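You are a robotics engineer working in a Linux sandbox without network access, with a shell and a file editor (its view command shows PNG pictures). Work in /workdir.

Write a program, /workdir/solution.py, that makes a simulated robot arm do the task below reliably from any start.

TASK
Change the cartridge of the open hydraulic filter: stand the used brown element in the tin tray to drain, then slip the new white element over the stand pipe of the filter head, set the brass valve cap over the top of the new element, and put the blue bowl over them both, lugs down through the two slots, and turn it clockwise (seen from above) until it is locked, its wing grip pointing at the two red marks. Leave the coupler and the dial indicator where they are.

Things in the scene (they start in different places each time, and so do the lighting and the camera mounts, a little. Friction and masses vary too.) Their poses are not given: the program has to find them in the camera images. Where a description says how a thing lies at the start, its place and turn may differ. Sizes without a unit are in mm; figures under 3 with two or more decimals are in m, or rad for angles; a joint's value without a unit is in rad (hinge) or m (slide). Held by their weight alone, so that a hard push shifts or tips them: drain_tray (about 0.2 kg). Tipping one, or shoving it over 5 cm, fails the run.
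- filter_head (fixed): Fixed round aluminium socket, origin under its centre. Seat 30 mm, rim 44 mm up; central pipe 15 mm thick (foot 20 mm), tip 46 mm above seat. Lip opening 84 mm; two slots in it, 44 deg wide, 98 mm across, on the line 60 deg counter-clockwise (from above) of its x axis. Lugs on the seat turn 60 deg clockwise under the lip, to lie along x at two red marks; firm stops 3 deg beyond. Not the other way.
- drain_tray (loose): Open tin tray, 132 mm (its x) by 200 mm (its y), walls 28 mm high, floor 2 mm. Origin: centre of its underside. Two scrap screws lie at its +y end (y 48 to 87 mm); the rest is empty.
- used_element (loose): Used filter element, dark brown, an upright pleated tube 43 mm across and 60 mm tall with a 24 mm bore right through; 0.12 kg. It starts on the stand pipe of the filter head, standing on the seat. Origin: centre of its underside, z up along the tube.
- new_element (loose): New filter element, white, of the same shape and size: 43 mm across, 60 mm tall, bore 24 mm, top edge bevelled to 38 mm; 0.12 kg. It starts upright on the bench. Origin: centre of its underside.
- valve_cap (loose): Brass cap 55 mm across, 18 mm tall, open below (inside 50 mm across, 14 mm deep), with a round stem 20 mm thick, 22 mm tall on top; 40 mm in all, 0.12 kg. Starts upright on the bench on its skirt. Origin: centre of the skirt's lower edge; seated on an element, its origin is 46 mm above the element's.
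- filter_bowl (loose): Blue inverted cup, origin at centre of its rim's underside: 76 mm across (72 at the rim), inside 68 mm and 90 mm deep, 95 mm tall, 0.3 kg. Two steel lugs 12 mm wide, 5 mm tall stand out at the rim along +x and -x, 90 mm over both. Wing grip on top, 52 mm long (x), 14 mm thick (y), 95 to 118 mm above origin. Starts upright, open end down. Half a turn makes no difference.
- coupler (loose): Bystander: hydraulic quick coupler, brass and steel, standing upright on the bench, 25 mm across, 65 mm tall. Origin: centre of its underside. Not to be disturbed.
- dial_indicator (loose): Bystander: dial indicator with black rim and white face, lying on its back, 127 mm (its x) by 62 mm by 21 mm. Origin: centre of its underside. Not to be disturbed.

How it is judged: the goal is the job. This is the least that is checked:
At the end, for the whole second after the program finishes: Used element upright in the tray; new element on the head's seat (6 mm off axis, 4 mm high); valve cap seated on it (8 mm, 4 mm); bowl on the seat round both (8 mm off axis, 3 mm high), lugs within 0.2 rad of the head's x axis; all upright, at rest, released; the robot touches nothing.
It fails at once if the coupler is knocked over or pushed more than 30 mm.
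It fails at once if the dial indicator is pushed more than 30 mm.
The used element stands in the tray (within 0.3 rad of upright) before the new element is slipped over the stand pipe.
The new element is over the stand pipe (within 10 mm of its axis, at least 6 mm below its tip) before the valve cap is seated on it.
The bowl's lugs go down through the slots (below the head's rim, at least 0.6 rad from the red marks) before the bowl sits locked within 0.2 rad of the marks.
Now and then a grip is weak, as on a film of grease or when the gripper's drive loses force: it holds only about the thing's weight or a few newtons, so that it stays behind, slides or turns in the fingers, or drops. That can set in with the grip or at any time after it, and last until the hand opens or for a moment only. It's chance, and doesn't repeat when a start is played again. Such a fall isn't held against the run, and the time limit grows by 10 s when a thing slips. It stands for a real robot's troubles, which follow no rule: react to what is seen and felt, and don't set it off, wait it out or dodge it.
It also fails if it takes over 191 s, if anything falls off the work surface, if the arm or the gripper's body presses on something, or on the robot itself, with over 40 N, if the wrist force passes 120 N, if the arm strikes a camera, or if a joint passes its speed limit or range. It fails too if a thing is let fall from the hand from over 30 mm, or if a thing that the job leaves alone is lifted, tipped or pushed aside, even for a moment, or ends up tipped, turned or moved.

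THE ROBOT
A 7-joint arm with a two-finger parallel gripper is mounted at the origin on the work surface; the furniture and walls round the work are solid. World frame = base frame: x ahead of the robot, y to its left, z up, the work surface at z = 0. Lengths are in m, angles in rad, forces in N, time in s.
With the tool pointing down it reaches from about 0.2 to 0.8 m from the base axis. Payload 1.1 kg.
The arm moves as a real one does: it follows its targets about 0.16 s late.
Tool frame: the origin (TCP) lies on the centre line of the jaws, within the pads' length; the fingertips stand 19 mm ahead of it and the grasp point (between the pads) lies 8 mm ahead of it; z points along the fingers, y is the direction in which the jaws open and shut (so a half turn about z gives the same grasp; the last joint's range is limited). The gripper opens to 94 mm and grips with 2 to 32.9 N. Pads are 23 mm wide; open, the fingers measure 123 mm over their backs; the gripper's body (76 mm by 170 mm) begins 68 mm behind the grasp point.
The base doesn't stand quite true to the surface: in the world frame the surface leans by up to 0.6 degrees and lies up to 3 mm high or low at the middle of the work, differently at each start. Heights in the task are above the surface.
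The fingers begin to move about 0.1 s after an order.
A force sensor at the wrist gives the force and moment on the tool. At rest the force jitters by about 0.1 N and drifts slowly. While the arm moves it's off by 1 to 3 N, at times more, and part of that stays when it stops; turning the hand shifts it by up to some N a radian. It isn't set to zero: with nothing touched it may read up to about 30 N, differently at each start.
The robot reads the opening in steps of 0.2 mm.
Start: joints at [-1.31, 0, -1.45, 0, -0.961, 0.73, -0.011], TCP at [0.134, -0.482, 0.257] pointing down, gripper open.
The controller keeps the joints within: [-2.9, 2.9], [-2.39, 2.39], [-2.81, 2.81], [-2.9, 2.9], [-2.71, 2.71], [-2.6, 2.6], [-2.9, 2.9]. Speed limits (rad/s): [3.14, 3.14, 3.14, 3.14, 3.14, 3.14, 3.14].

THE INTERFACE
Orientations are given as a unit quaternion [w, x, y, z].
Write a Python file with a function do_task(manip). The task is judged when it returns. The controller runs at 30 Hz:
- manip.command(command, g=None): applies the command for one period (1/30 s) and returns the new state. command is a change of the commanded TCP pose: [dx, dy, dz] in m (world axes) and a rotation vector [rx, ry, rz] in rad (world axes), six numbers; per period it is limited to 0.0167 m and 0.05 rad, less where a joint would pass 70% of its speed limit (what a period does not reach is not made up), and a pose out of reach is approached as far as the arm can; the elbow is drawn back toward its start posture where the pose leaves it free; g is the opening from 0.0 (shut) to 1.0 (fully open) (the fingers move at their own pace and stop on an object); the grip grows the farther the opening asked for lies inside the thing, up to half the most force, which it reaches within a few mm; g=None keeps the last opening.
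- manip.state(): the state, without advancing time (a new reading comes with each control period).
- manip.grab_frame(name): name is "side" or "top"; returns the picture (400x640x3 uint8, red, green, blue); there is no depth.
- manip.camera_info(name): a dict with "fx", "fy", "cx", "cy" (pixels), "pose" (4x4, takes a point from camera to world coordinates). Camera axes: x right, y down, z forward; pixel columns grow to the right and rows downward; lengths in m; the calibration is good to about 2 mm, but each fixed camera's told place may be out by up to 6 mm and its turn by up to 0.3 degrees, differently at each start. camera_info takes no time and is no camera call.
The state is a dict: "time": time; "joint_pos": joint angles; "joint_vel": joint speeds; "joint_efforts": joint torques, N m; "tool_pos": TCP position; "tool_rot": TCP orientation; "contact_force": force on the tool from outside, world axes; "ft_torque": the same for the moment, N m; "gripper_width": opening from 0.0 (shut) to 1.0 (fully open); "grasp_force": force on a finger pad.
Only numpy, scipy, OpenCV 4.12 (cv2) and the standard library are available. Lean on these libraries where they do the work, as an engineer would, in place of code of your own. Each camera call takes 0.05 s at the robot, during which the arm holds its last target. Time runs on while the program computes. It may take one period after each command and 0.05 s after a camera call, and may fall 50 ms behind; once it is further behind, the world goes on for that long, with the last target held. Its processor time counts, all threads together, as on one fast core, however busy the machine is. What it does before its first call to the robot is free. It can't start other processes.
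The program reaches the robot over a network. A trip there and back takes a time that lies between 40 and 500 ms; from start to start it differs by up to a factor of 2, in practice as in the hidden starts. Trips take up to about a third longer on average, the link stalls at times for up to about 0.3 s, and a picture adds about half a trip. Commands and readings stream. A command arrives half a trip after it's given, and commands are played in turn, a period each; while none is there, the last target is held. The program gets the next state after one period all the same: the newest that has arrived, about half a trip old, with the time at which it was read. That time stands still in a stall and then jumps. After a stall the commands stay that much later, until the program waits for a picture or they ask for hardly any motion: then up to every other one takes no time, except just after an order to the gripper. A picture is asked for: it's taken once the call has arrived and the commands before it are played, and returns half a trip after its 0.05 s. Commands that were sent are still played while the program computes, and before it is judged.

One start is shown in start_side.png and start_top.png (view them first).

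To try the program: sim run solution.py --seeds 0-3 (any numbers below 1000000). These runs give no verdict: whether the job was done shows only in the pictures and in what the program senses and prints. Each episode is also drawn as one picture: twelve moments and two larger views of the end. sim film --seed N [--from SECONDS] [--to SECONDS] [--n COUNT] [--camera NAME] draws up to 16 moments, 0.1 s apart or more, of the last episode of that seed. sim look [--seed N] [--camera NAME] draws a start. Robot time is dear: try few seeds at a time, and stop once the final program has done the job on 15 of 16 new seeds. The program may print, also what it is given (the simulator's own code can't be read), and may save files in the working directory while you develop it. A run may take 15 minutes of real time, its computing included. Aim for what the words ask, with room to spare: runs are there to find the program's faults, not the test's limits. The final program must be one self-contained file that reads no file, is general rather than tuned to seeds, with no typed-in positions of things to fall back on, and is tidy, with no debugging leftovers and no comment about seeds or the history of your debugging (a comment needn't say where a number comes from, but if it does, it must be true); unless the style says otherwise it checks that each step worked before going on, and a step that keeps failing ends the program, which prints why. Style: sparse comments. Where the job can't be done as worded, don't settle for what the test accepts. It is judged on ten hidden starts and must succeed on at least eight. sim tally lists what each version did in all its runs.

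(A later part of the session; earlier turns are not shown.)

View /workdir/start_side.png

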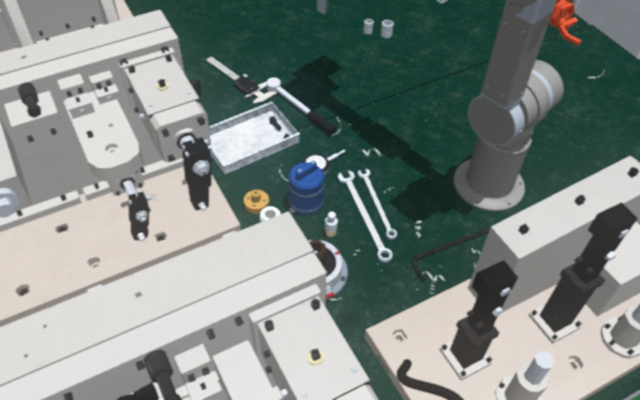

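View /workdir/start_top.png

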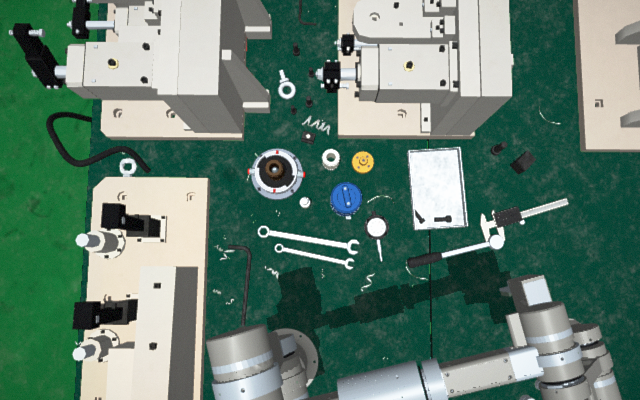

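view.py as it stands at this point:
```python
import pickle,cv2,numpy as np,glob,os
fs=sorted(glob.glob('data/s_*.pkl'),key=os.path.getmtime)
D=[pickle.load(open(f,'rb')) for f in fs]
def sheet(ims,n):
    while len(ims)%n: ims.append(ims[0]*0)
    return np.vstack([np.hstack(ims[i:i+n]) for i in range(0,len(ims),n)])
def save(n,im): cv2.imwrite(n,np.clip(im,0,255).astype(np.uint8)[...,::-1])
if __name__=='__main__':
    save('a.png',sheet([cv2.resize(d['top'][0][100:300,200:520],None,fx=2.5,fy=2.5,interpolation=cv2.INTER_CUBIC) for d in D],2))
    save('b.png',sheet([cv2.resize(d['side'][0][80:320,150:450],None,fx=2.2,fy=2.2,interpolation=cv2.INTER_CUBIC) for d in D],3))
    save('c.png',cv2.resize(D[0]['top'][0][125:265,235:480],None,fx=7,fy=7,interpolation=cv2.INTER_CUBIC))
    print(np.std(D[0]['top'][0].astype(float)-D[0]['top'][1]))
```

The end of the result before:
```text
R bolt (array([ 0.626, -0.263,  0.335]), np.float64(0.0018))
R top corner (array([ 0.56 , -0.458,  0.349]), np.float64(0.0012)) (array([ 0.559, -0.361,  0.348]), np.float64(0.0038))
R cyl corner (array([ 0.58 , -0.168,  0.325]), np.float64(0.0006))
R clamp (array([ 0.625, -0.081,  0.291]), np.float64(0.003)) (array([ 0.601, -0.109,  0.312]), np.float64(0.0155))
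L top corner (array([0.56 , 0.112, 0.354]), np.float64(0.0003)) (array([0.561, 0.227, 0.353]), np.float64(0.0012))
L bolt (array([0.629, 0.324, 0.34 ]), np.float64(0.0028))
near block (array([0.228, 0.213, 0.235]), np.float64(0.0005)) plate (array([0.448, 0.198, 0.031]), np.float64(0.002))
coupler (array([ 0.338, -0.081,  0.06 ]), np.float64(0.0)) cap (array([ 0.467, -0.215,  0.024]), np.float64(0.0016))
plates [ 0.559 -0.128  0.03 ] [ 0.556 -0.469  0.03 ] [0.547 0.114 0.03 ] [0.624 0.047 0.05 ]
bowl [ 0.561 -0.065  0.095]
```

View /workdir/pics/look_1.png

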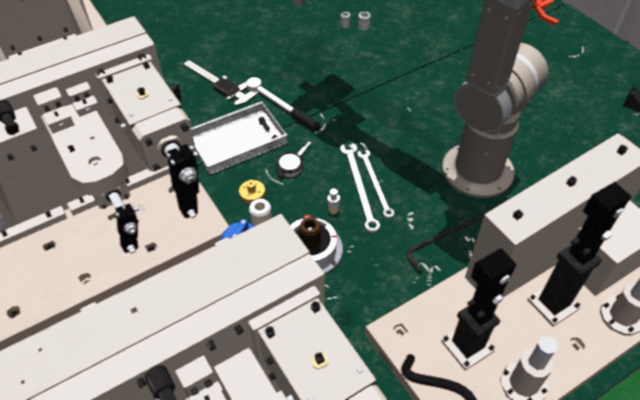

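```bash
cd /workdir; cat > probe.py <<'E'
import numpy as np, pickle
from scipy.spatial.transform import Rotation as R
def rot(s): return R.from_quat(s['tool_rot'],scalar_first=True)
def down(a): return R.from_euler('z',a)*R.from_euler('x',np.pi)
def do_task(m):
    s=m.state(); C=dict(p=s['tool_pos'].copy(),r=rot(s)); log=[]; pics=[]
    def step(p,r,g=None):
        s=m.command(np.r_[p-C['p'],(r*C['r'].inv()).as_rotvec()],g); C['p'],C['r']=p,r
        log.append((p,r.as_quat(),g,s)); return s
    def move(p,r,v=.25,w=1.):
        p=np.array(p,float);p0,r0=C['p'],C['r'];dv=(r*r0.inv()).as_rotvec()
        n=int(30*max(1.57*np.linalg.norm(p-p0)/v,1.57*np.linalg.norm(dv)/w,.4))
        for i in range(1,n+1):
            u=.5-.5*np.cos(np.pi*i/n); step(p0+u*(p-p0),R.from_rotvec(u*dv)*r0)
        for i in range(30): s=step(p,r)
        print(round(s['time'],2),((s['tool_pos']-p)*1e3).round(2),(rot(s)*r.inv()).as_rotvec().round(4),s['joint_pos'].round(2),s['contact_force'].round(2),s['ft_torque'].round(2))
    def pic(): pics.append((m.state(),m.grab_frame('top'),m.grab_frame('side')))
    print((C['r']*down(0).inv()).as_rotvec())
    move([.36,-.2,.17],down(np.pi));pic()
    for i in range(50): step(C['p'],C['r'],0.)
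    move([.36,-.2,.17],down(np.pi*1.5));pic()
    for i in range(50): step(C['p'],C['r'],1.)
    move([.42,.0,.16],down(np.pi*.85));pic()
    move([.42,-.05,.16],R.from_euler('y',-.4)*down(np.pi*.85));pic()
    move([.36,-.15,.2],R.from_euler('x',.6)*down(np.pi*.5));pic()
    move([.25,-.3,.2],down(np.pi*.5));pic()
    move([.22,-.1,.2],down(np.pi*.5));pic()
    pickle.dump((log,pics,m.camera_info('top'),m.camera_info('side')),open('data/probe.pkl','wb'))
E
sim run probe.py --seeds 5; python3 -c "
from view import *
log,pics,a,b=pickle.load(open('data/probe.pkl','rb'))
save('a.png',sheet([p[1] for p in pics],3));save('b.png',sheet([p[2] for p in pics],3))"; python3 -c "import matplotlib"
```

View /workdir/a.png

View /workdir/b.png

```text
seed 5: ran (29.69 s)
  peaks (forces smoothed over 0.04 s; joint_speed as a share of its limit): {'wrist_N': 0.83, 'joint_speed': 0.4}
  printed:
    [ 1.59827174e-03 -1.34996491e-03  1.84263727e+00]
    3.21 [-0.06 -0.7   0.78] [-0.0008 -0.0016 -0.0001] [-0.52 -0.22 -1.83  0.   -1.    0.53 -0.52] [ 0.59 -6.36 -1.16] [-0.35 -0.01 -0.12]
    9.0 [-0.33 -0.    0.07] [0.0023 0.0013 0.0006] [-0.52 -0.22 -1.83  0.   -1.    0.54 -2.09] [ 1.71 -6.63 -1.22] [-0.46 -0.07 -0.24]
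    15.57 [ 0.05 -0.22  0.78] [-0.0005 -0.0015 -0.    ] [-0.01 -0.19 -1.83 -0.   -0.98  0.53  0.46] [ 0.64 -5.81 -0.91] [-0.31 -0.01 -0.01]
    17.88 [ 0.12 -0.47  0.84] [-0.0011 -0.0013 -0.0004] [-0.2  -0.58 -2.16  0.08 -0.94  0.22  0.25] [ 0.32 -6.01 -1.64] [-0.26  0.26 -0.16]
    21.75 [-0.06 -0.21  0.91] [-0.0013  0.0005  0.0005] [-0.81  0.02 -1.65  0.42 -1.1   0.81  0.81] [ 1.69 -6.44 -0.62] [-0.74 -0.14  0.18]
    24.62 [ 0.1  -0.37  0.81] [-0.0016  0.0001 -0.0001] [-0.89 -0.3  -1.82 -0.   -1.05  0.57  0.68] [ 1.14 -5.64 -1.26] [-0.32 -0.11  0.23]
    27.58 [-0.18 -0.61  0.69] [-0.0025  0.0001 -0.0003] [-0.45 -0.78 -2.1  -0.   -1.3   0.52  1.12] [ 1.27 -5.76 -1.15] [-0.31 -0.12  0.24]
seed 5 drawn, picture: /workdir/pics/film_9_5.png
1 run
Traceback (most recent call last):
  File "<string>", line 1, in <module>
    import matplotlib
ModuleNotFoundError: No module named 'matplotlib'
```

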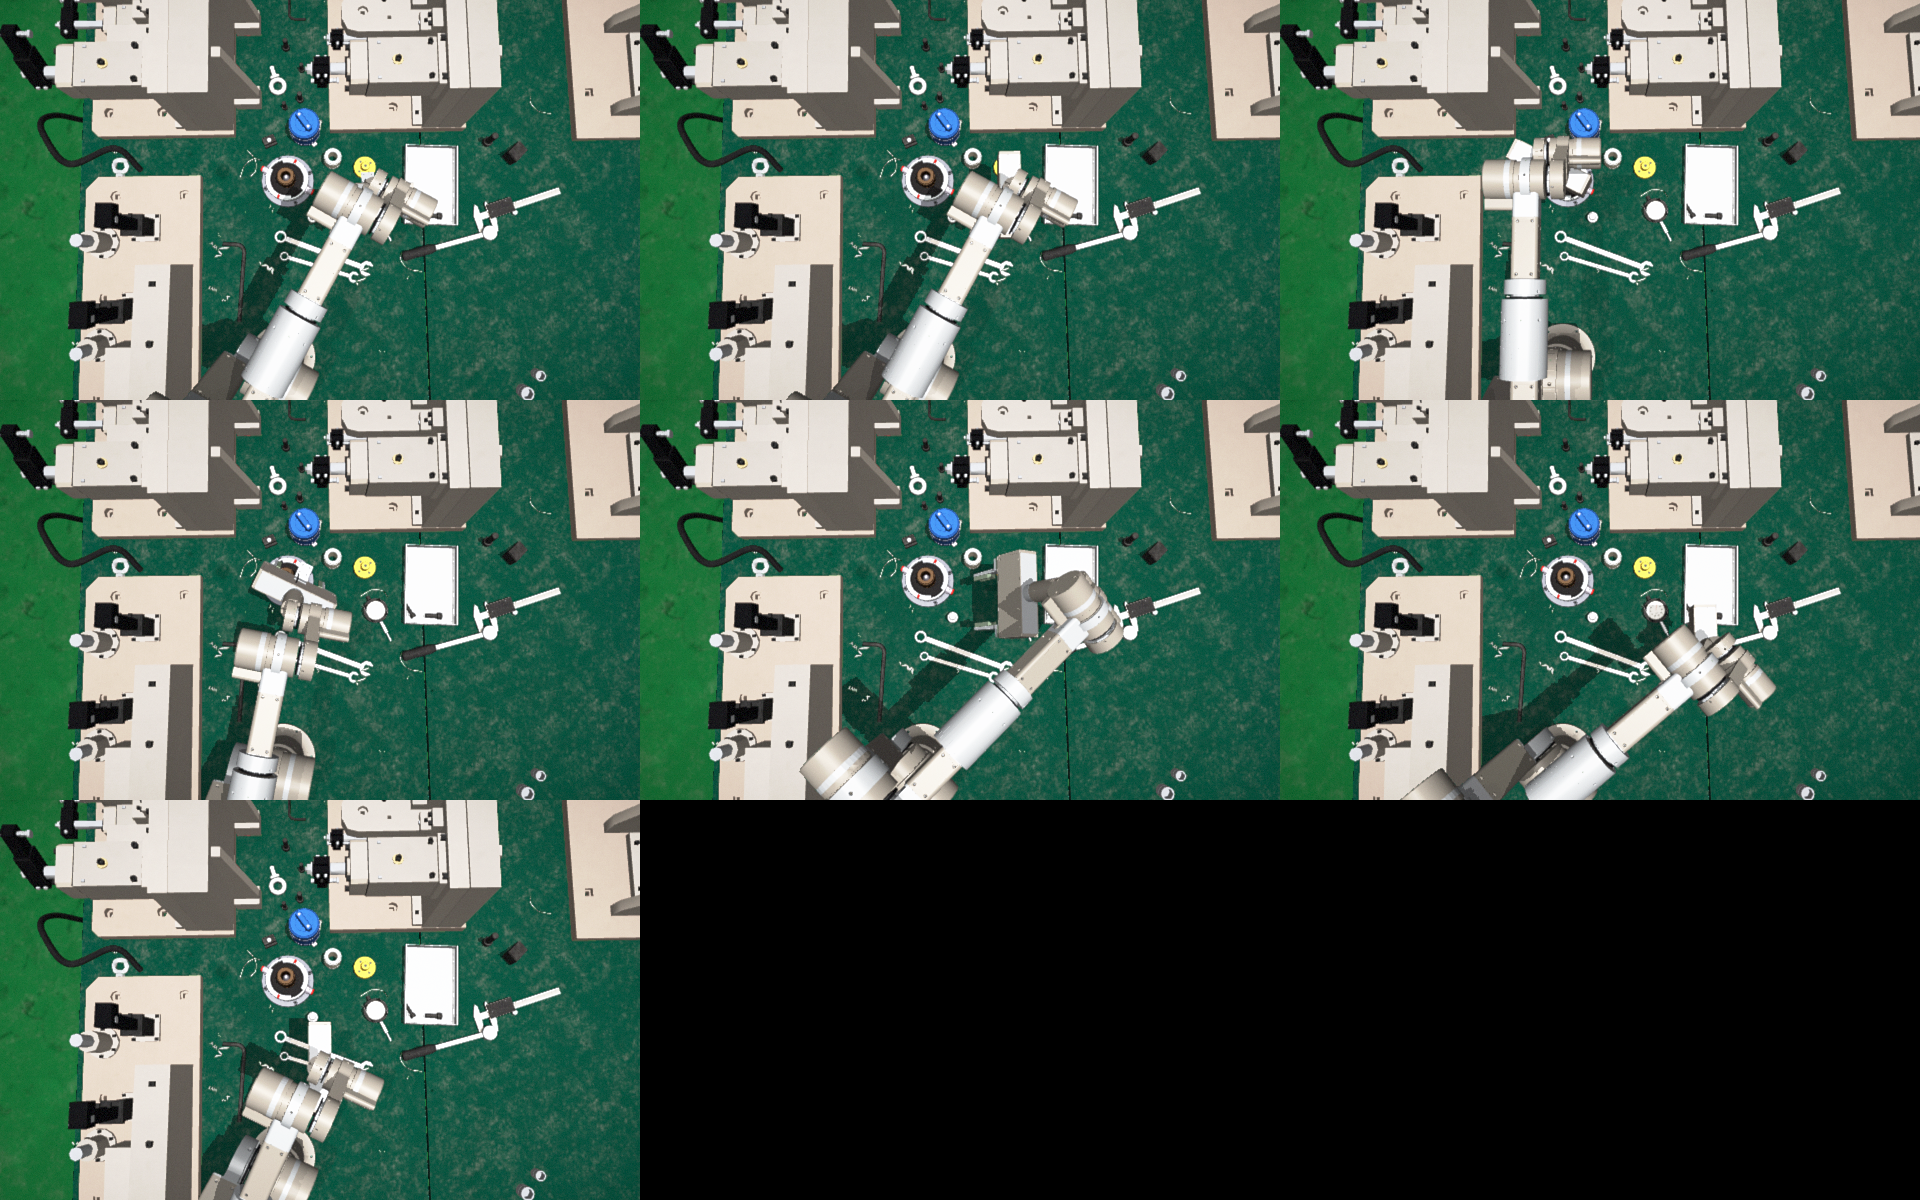

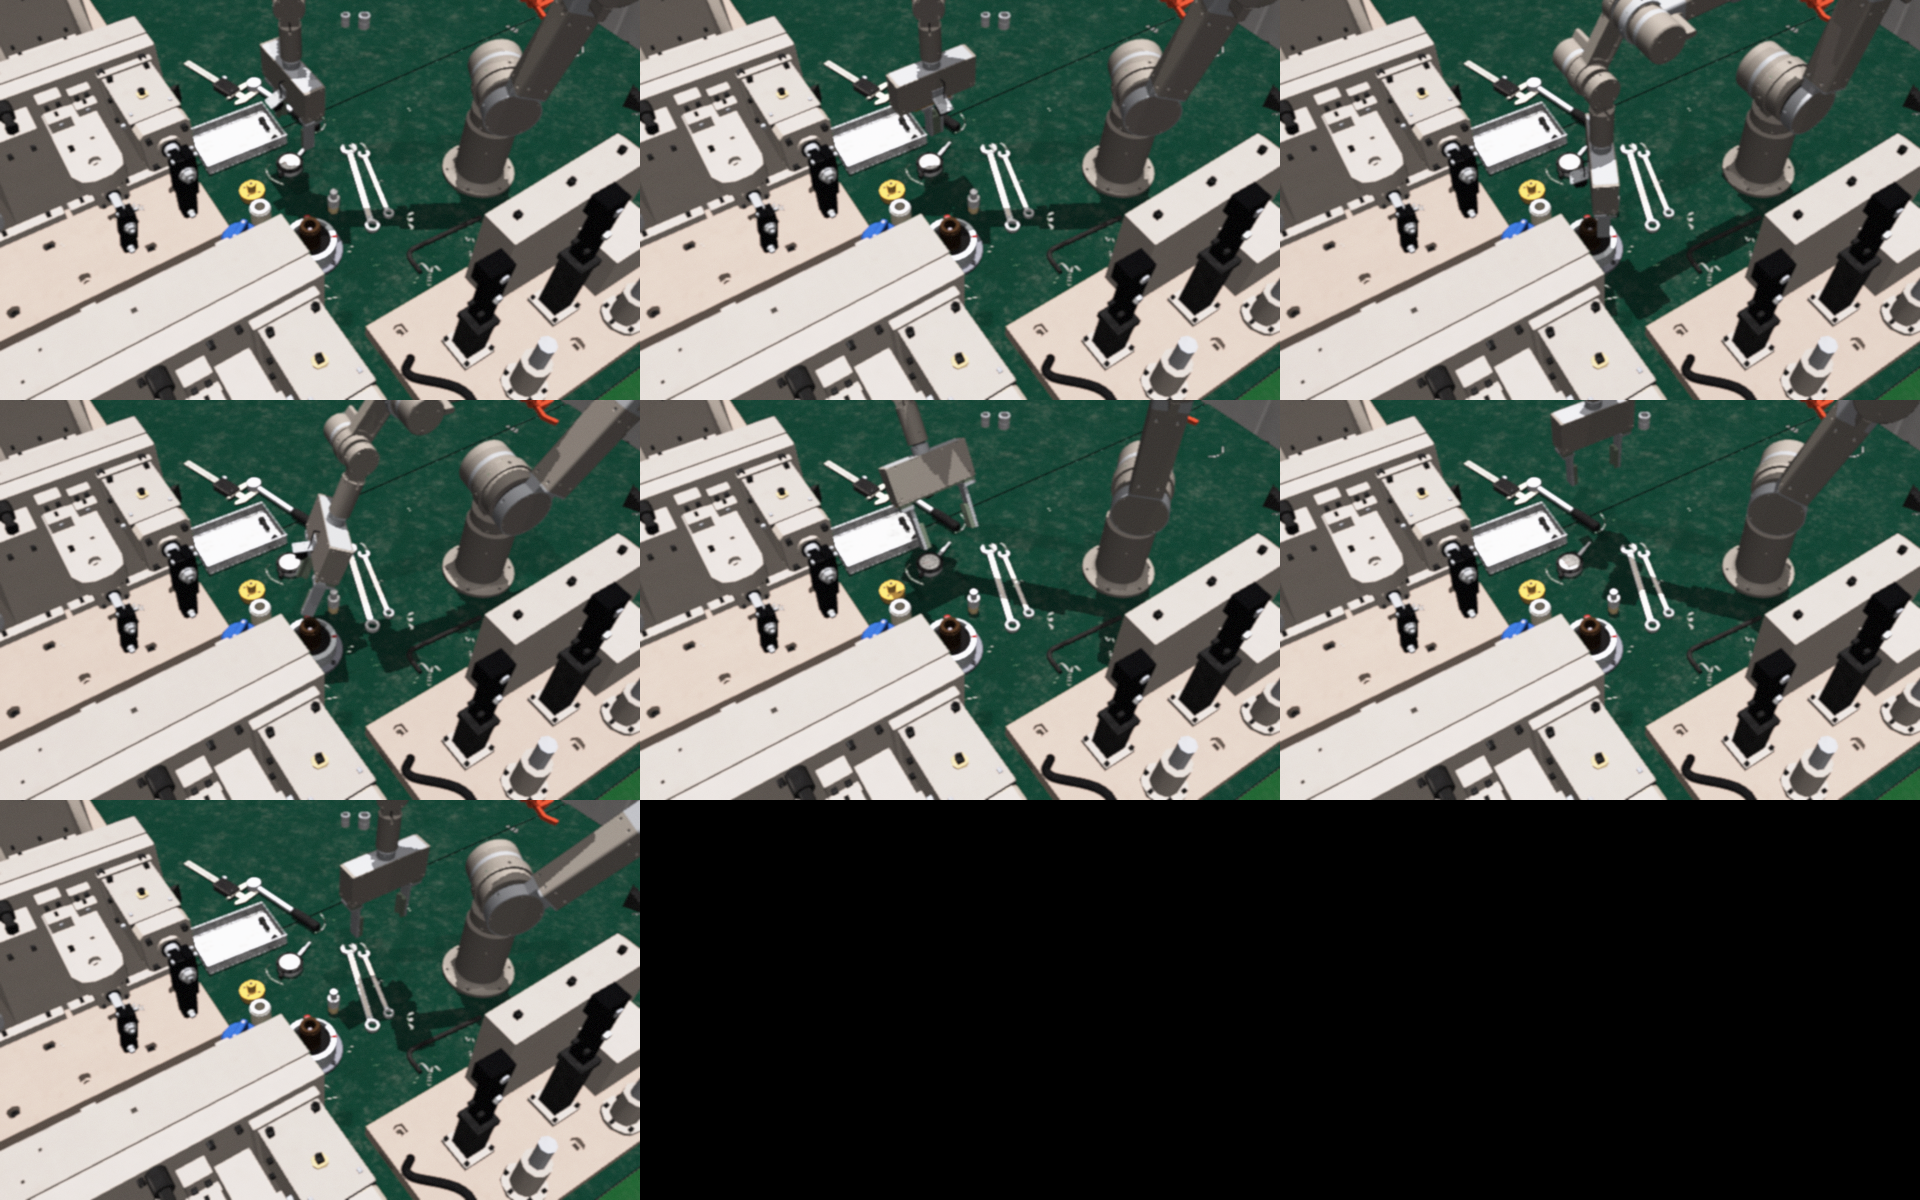

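```bash
cd /workdir; cat > kin.py <<'E'
from view import *
from scipy.spatial.transform import Rotation as R
np.set_printoptions(suppress=True,linewidth=200)
log,pics,ti,si=pickle.load(open('data/probe.pkl','rb'))
Q=np.array([l[3]['joint_pos'] for l in log]);P=np.array([l[3]['tool_pos'] for l in log]);Rt=R.from_quat([l[3]['tool_rot'] for l in log],scalar_first=True)
import itertools
best=[]
for sg in itertools.product([1,-1],repeat=7):
    r=R.identity(len(Q))
    for a,s,q in zip('zyyzyyz',sg,Q.T): r=r*R.from_euler(a,s*q)
    e=r.inv()*Rt; best.append(((e*e[0].inv()).magnitude().max(),sg))
best.sort();print(best[0]);sg=best[0][1]
r=R.identity(len(Q));A=[r.as_matrix()[:,:,2:]]
for a,s,q in zip('zyyzyyz',sg,Q.T): r=r*R.from_euler(a,s*q);A.append(r.as_matrix()[:,:,2:])
A=np.concatenate([A[i] for i in (0,2,3,5,6)],2).reshape(-1,5);x=np.linalg.lstsq(A,P.ravel(),rcond=None)[0];print(x,np.abs(A@x-P.ravel()).max())
for l in log[0:150:3]: print(round(l[3]['time'],2),(l[0]*1e3).round(1),(l[3]['tool_pos']*1e3).round(1),l[3]['contact_force'].round(2),l[2],round(l[3]['gripper_width']*94,1),round(l[3]['grasp_force'],1))
def proj(i,p):
    c=(p-i['pose'][:3,3])@i['pose'][:3,:3];return np.array([i['fx']*c[0]/c[2]+i['cx'],i['fy']*c[1]/c[2]+i['cy']])
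ims=[]
for k in (2,3):
  s,t,sd=pics[k];M=R.from_quat(s['tool_rot'],scalar_first=True).as_matrix()
  for im,i in((t,ti),(sd,si)):
    im=cv2.resize(im,None,fx=4,fy=4,interpolation=cv2.INTER_CUBIC)
    a=s['joint_pos'][0]
    pts=[s['tool_pos']-M[:,2]*h for h in np.arange(0,.3,.05)]+[s['tool_pos']-M[:,2]*x[-1]+np.array([np.sin(a),-np.cos(a),0])*w+np.array([np.cos(a),np.sin(a),0])*f for w in(-.025,0,.05,.1) for f in(0,.03)]
    for p in pts: cv2.circle(im,tuple((proj(i,p)*4+2).astype(int)),3,(255,0,0),-1)
    ims.append(im[:1100,850:1650])
save('a.png',sheet(ims,2))
E
python3 kin.py
```

View /workdir/a.png

```text
(np.float64(9.080720874226151e-16), (1, 1, -1, 1, -1, 1, 1))
[0.26641777 0.32336844 0.41045038 0.14247683 0.27479648] 0.005266626681803271
0.0 [ 134.3 -481.1  256.6] [ 134.2 -481.2  256.7] [ 0.99 -5.39 -1.07] None 94.0 0.0
0.03 [ 136.  -478.9  256. ] [ 134.2 -481.2  256.7] [ 0.93 -5.4  -1.28] None 94.0 0.0
0.13 [ 139.9 -474.2  254.5] [ 134.2 -481.2  256.7] [ 0.78 -5.52 -0.78] None 94.0 0.0
0.23 [ 145.7 -466.9  252.3] [ 134.2 -481.2  256.7] [ 1.11 -5.34 -1.04] None 94.0 0.0
0.33 [ 153.4 -457.3  249.3] [ 134.2 -481.2  257.1] [ 0.22 -5.86 -0.63] None 94.0 0.0
0.43 [ 162.8 -445.5  245.7] [ 136.7 -479.1  256.9] [ 0.54 -5.14 -0.66] None 94.0 0.0
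0.53 [ 173.8 -431.8  241.4] [ 141.7 -472.4  254.8] [ 0.49 -5.27 -1.72] None 94.0 0.0
0.63 [ 186.2 -416.4  236.7] [ 148.8 -463.4  252. ] [ 0.9  -5.62 -1.22] None 94.0 0.0
0.74 [ 199.8 -399.6  231.5] [ 158.5 -451.5  248.3] [ 0.46 -5.9  -1.21] None 94.0 0.0
0.83 [ 214.2 -381.6  226. ] [ 167.6 -440.3  245. ] [ 1.23 -5.09 -1.95] None 94.0 0.0
0.93 [ 229.2 -362.9  220.2] [ 178.9 -426.3  240.6] [ 0.01 -5.04 -0.49] None 94.0 0.0
1.03 [ 244.5 -343.8  214.3] [ 191.5 -410.6  235.8] [-0.72 -4.9  -0.28] None 94.0 0.0
1.13 [ 259.9 -324.6  208.4] [ 205.2 -393.6  230.6] [-0.05 -5.11  0.06] None 94.0 0.0
1.23 [ 275.1 -305.8  202.6] [ 219.7 -375.6  225.1] [-1.53 -5.07 -0.59] None 94.0 0.0
1.33 [ 289.7 -287.5  197. ] [ 234.7 -356.9  219.3] [ 0.39 -4.62 -1.83] None 94.0 0.0
1.43 [ 303.5 -270.3  191.7] [ 250.  -337.9  213.5] [ 0.72 -6.04 -1.31] None 94.0 0.0
1.53 [ 316.3 -254.4  186.8] [ 265.1 -319.   207.6] [ 1.71 -6.21 -1.46] None 94.0 0.0
1.63 [ 327.8 -240.1  182.3] [ 280.  -300.5  201.9] [ 0.68 -3.99 -1.95] None 94.0 0.0
1.73 [ 337.8 -227.6  178.5] [ 294.  -282.4  196.3] [ 0.84 -6.78 -0.49] None 94.0 0.0
1.83 [ 346.1 -217.3  175.3] [ 306.7 -265.1  191. ] [ 1.16 -5.88 -1.01] None 94.0 0.0
1.93 [ 352.6 -209.2  172.8] [ 318.  -249.   186.4] [ 0.74 -5.36 -1.45] None 94.0 0.0
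2.03 [ 357.1 -203.6  171.1] [ 329.1 -235.5  183.6] [ 2.26 -5.73 -0.11] None 94.0 0.0
2.13 [ 359.5 -200.6  170.2] [ 338.7 -223.9  181.7] [ 0.78 -5.64 -0.69] None 94.0 0.0
2.23 [ 360. -200.  170.] [ 346.6 -214.4  179.1] [ 0.92 -5.79 -1.1 ] None 94.0 0.0
2.33 [ 360. -200.  170.] [ 353.  -207.6  175.9] [ 0.33 -6.21 -1.3 ] None 94.0 0.0
2.43 [ 360. -200.  170.] [ 357.  -203.1  173.2] [ 0.41 -6.79 -1.28] None 94.0 0.0
2.53 [ 360. -200.  170.] [ 358.9 -201.   171.7] [ 0.72 -6.31 -0.85] None 94.0 0.0
2.63 [ 360. -200.  170.] [ 359.5 -200.5  171.1] [ 0.48 -6.29 -0.63] None 94.0 0.0
2.73 [ 360. -200.  170.] [ 359.7 -200.5  170.9] [ 0.68 -6.35 -0.97] None 94.0 0.0
2.83 [ 360. -200.  170.] [ 359.8 -200.6  170.8] [ 0.75 -6.34 -1.03] None 94.0 0.0
2.93 [ 360. -200.  170.] [ 359.8 -200.6  170.8] [ 0.75 -6.27 -0.93] None 94.0 0.0
3.03 [ 360. -200.  170.] [ 359.9 -200.7  170.8] [ 0.77 -6.42 -0.85] None 94.0 0.0
3.13 [ 360. -200.  170.] [ 359.9 -200.7  170.8] [ 0.3  -6.07 -1.25] None 94.0 0.0
3.93 [ 360. -200.  170.] [ 360.3 -200.3  170.8] [ 0.61 -6.42 -1.32] 0.0 94.0 0.0
4.03 [ 360. -200.  170.] [ 360.3 -200.3  170.8] [ 0.56 -6.37 -1.2 ] 0.0 94.0 0.0
4.13 [ 360. -200.  170.] [ 360.3 -200.3  170.8] [ 0.38 -6.2  -1.37] 0.0 94.0 0.0
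4.23 [ 360. -200.  170.] [ 360.3 -200.3  170.8] [ 0.3  -6.39 -1.17] 0.0 92.5 0.0
4.33 [ 360. -200.  170.] [ 360.3 -200.3  170.8] [ 0.61 -6.34 -1.21] 0.0 78.3 0.0
4.43 [ 360. -200.  170.] [ 360.3 -200.3  170.8] [ 0.54 -6.42 -1.28] 0.0 56.9 0.0
4.53 [ 360. -200.  170.] [ 360.3 -200.3  170.8] [ 0.38 -6.35 -1.18] 0.0 36.6 0.0
4.62 [ 360. -200.  170.] [ 360.3 -200.3  170.8] [ 0.66 -6.19 -1.31] 0.0 17.8 0.0
4.73 [ 360. -200.  170.] [ 360.3 -200.3  170.8] [ 0.53 -6.03 -1.17] 0.0 2.2 0.0
4.83 [ 360. -200.  170.] [ 360.3 -200.4  170.8] [ 0.64 -6.37 -1.3 ] 0.0 0.5 0.0
4.93 [ 360. -200.  170.] [ 360.3 -200.4  170.8] [ 0.41 -6.39 -1.23] 0.0 0.5 0.0
5.03 [ 360. -200.  170.] [ 360.3 -200.4  170.8] [ 0.51 -6.24 -1.13] 0.0 0.5 0.0
5.13 [ 360. -200.  170.] [ 360.3 -200.4  170.8] [ 0.29 -6.51 -1.24] 0.0 0.5 0.0
5.23 [ 360. -200.  170.] [ 360.3 -200.4  170.8] [ 0.76 -6.43 -1.38] 0.0 0.5 0.0
5.33 [ 360. -200.  170.] [ 360.2 -200.3  170.8] [ 0.58 -6.46 -1.55] 0.0 0.5 0.0
5.43 [ 360. -200.  170.] [ 360.2 -200.3  170.8] [ 0.79 -6.32 -0.94] 0.0 0.5 0.0
5.53 [ 360. -200.  170.] [ 360.2 -200.3  170.8] [ 0.78 -6.4  -1.36] 0.0 0.5 0.0
```

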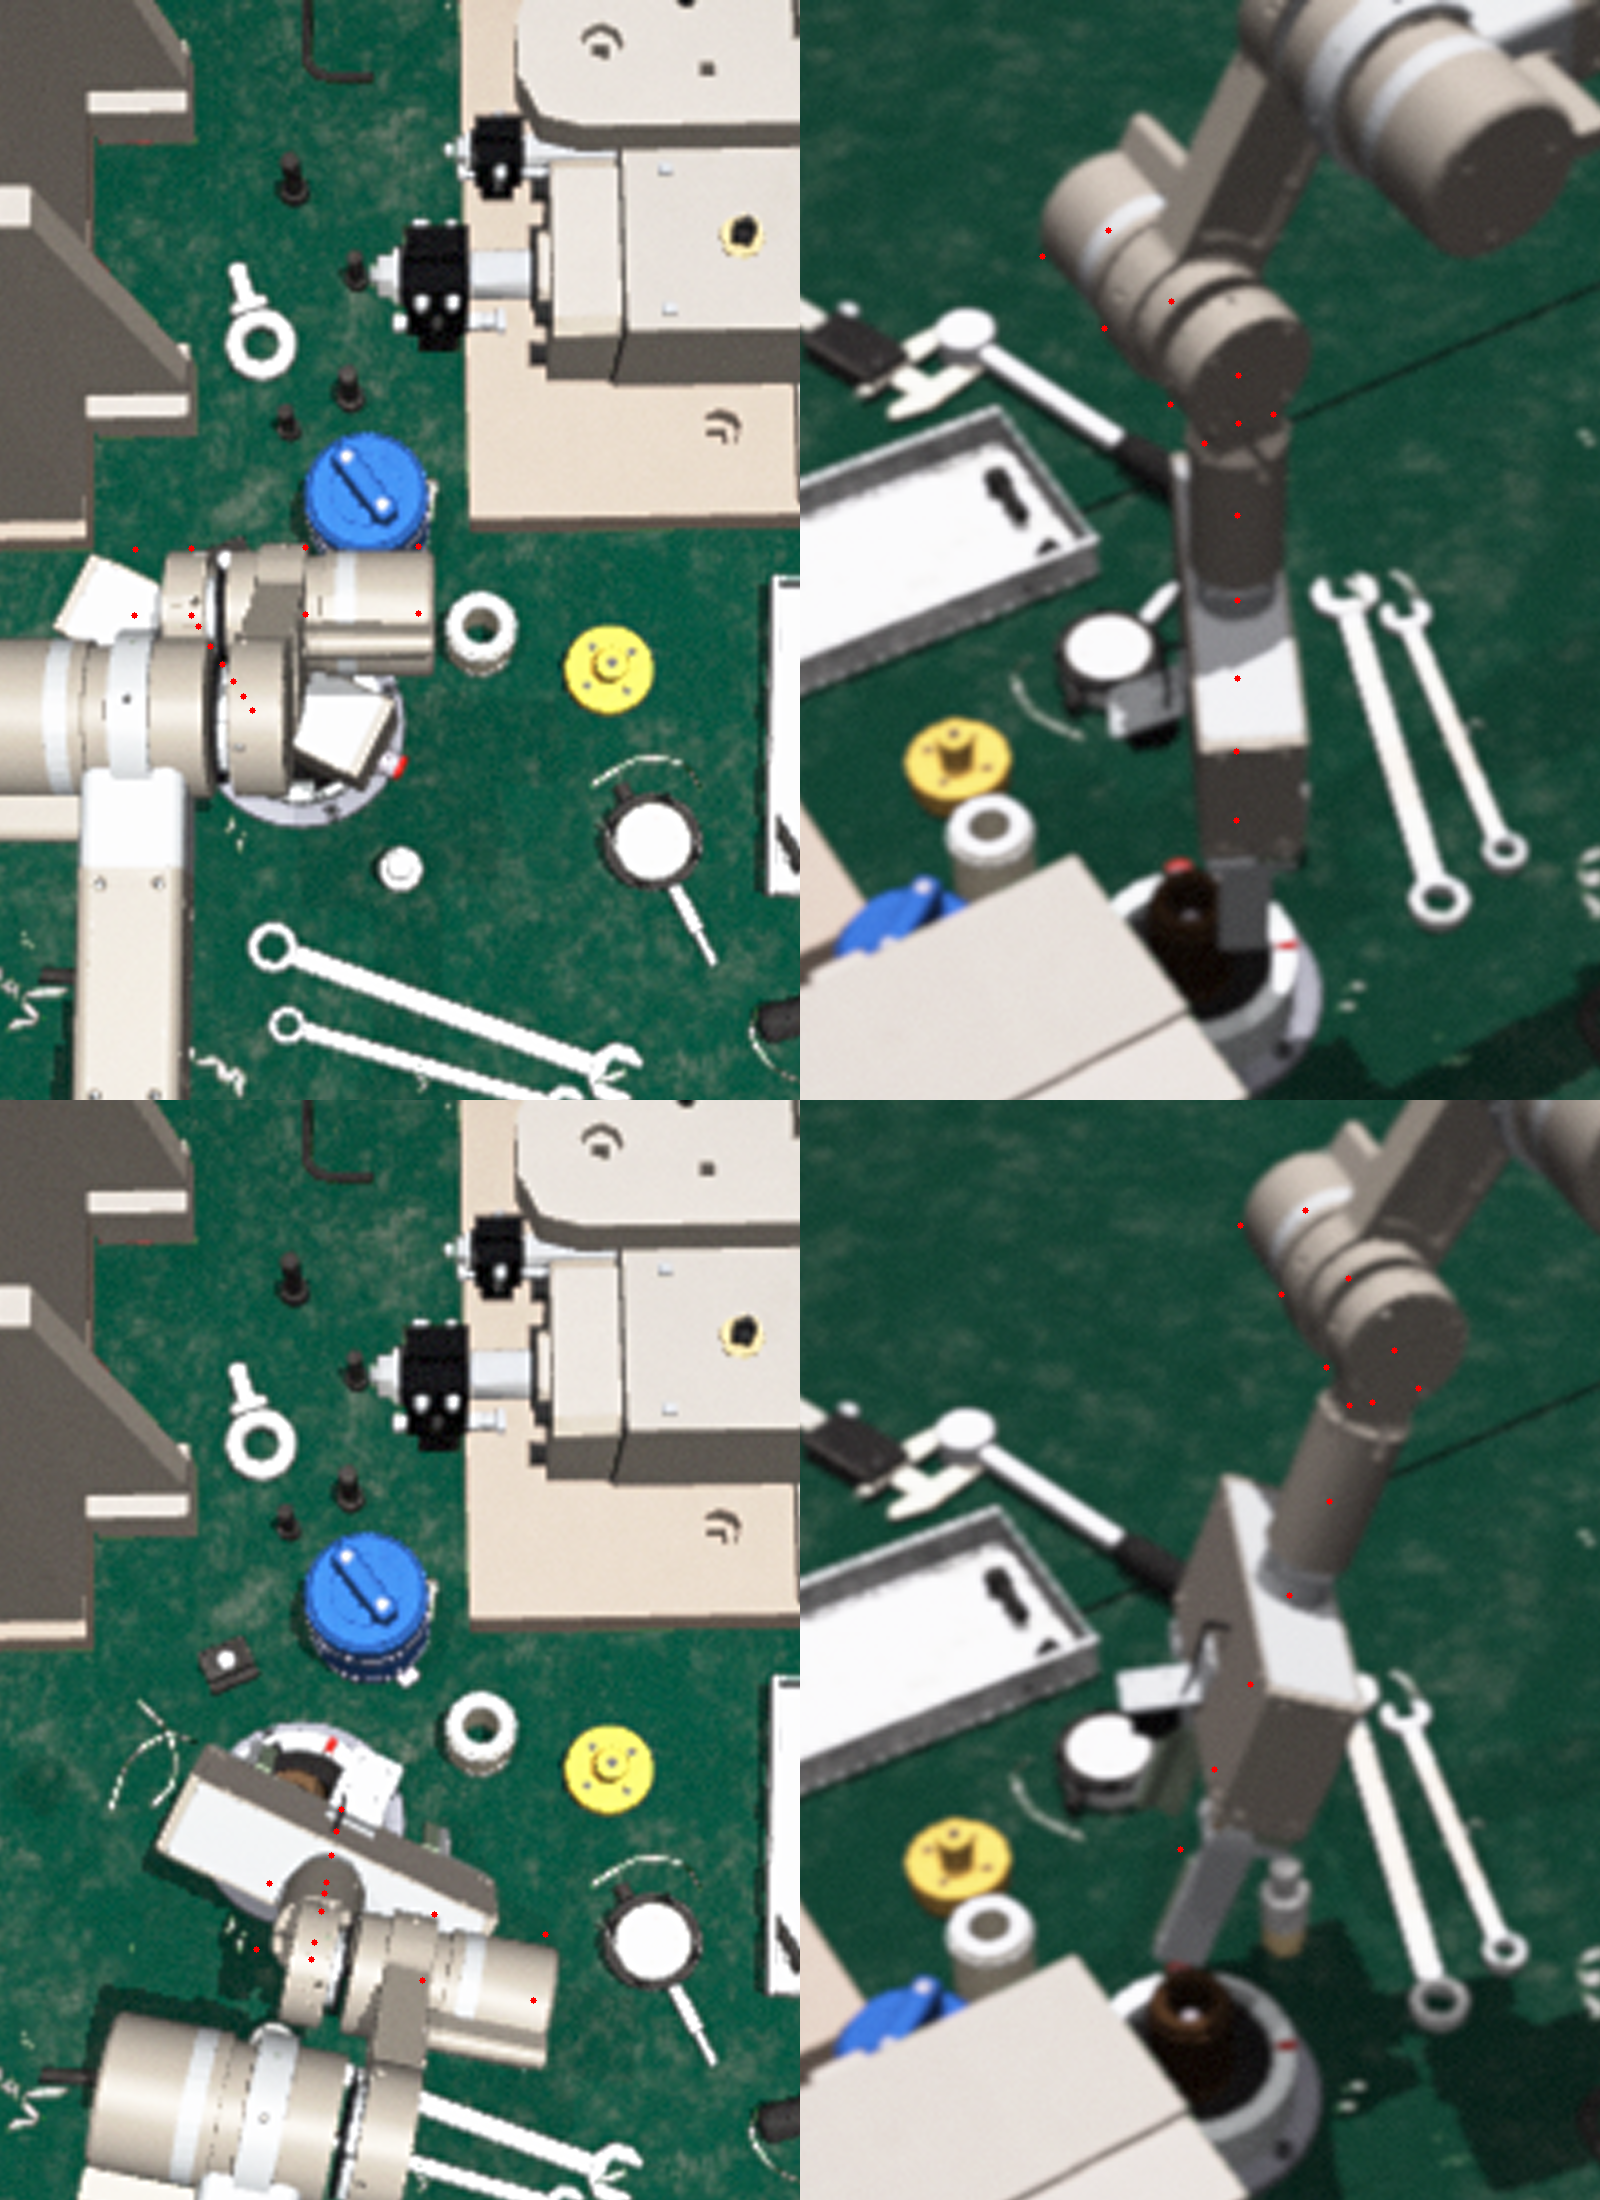

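```bash
cd /workdir; mkdir -p looks; for s in $(seq 8 47); do f=$(sim look --seed $s --camera top | awk '{print $2}'); cp $f looks/$s.png; done; python3 -c "
from view import *
ims=[cv2.imread('looks/%d.png'%s)[70:270,180:500,::-1] for s in range(8,48)]
save('a.png',cv2.resize(sheet(ims,5),None,fx=1.2,fy=1.2))"
```

View /workdir/a.png

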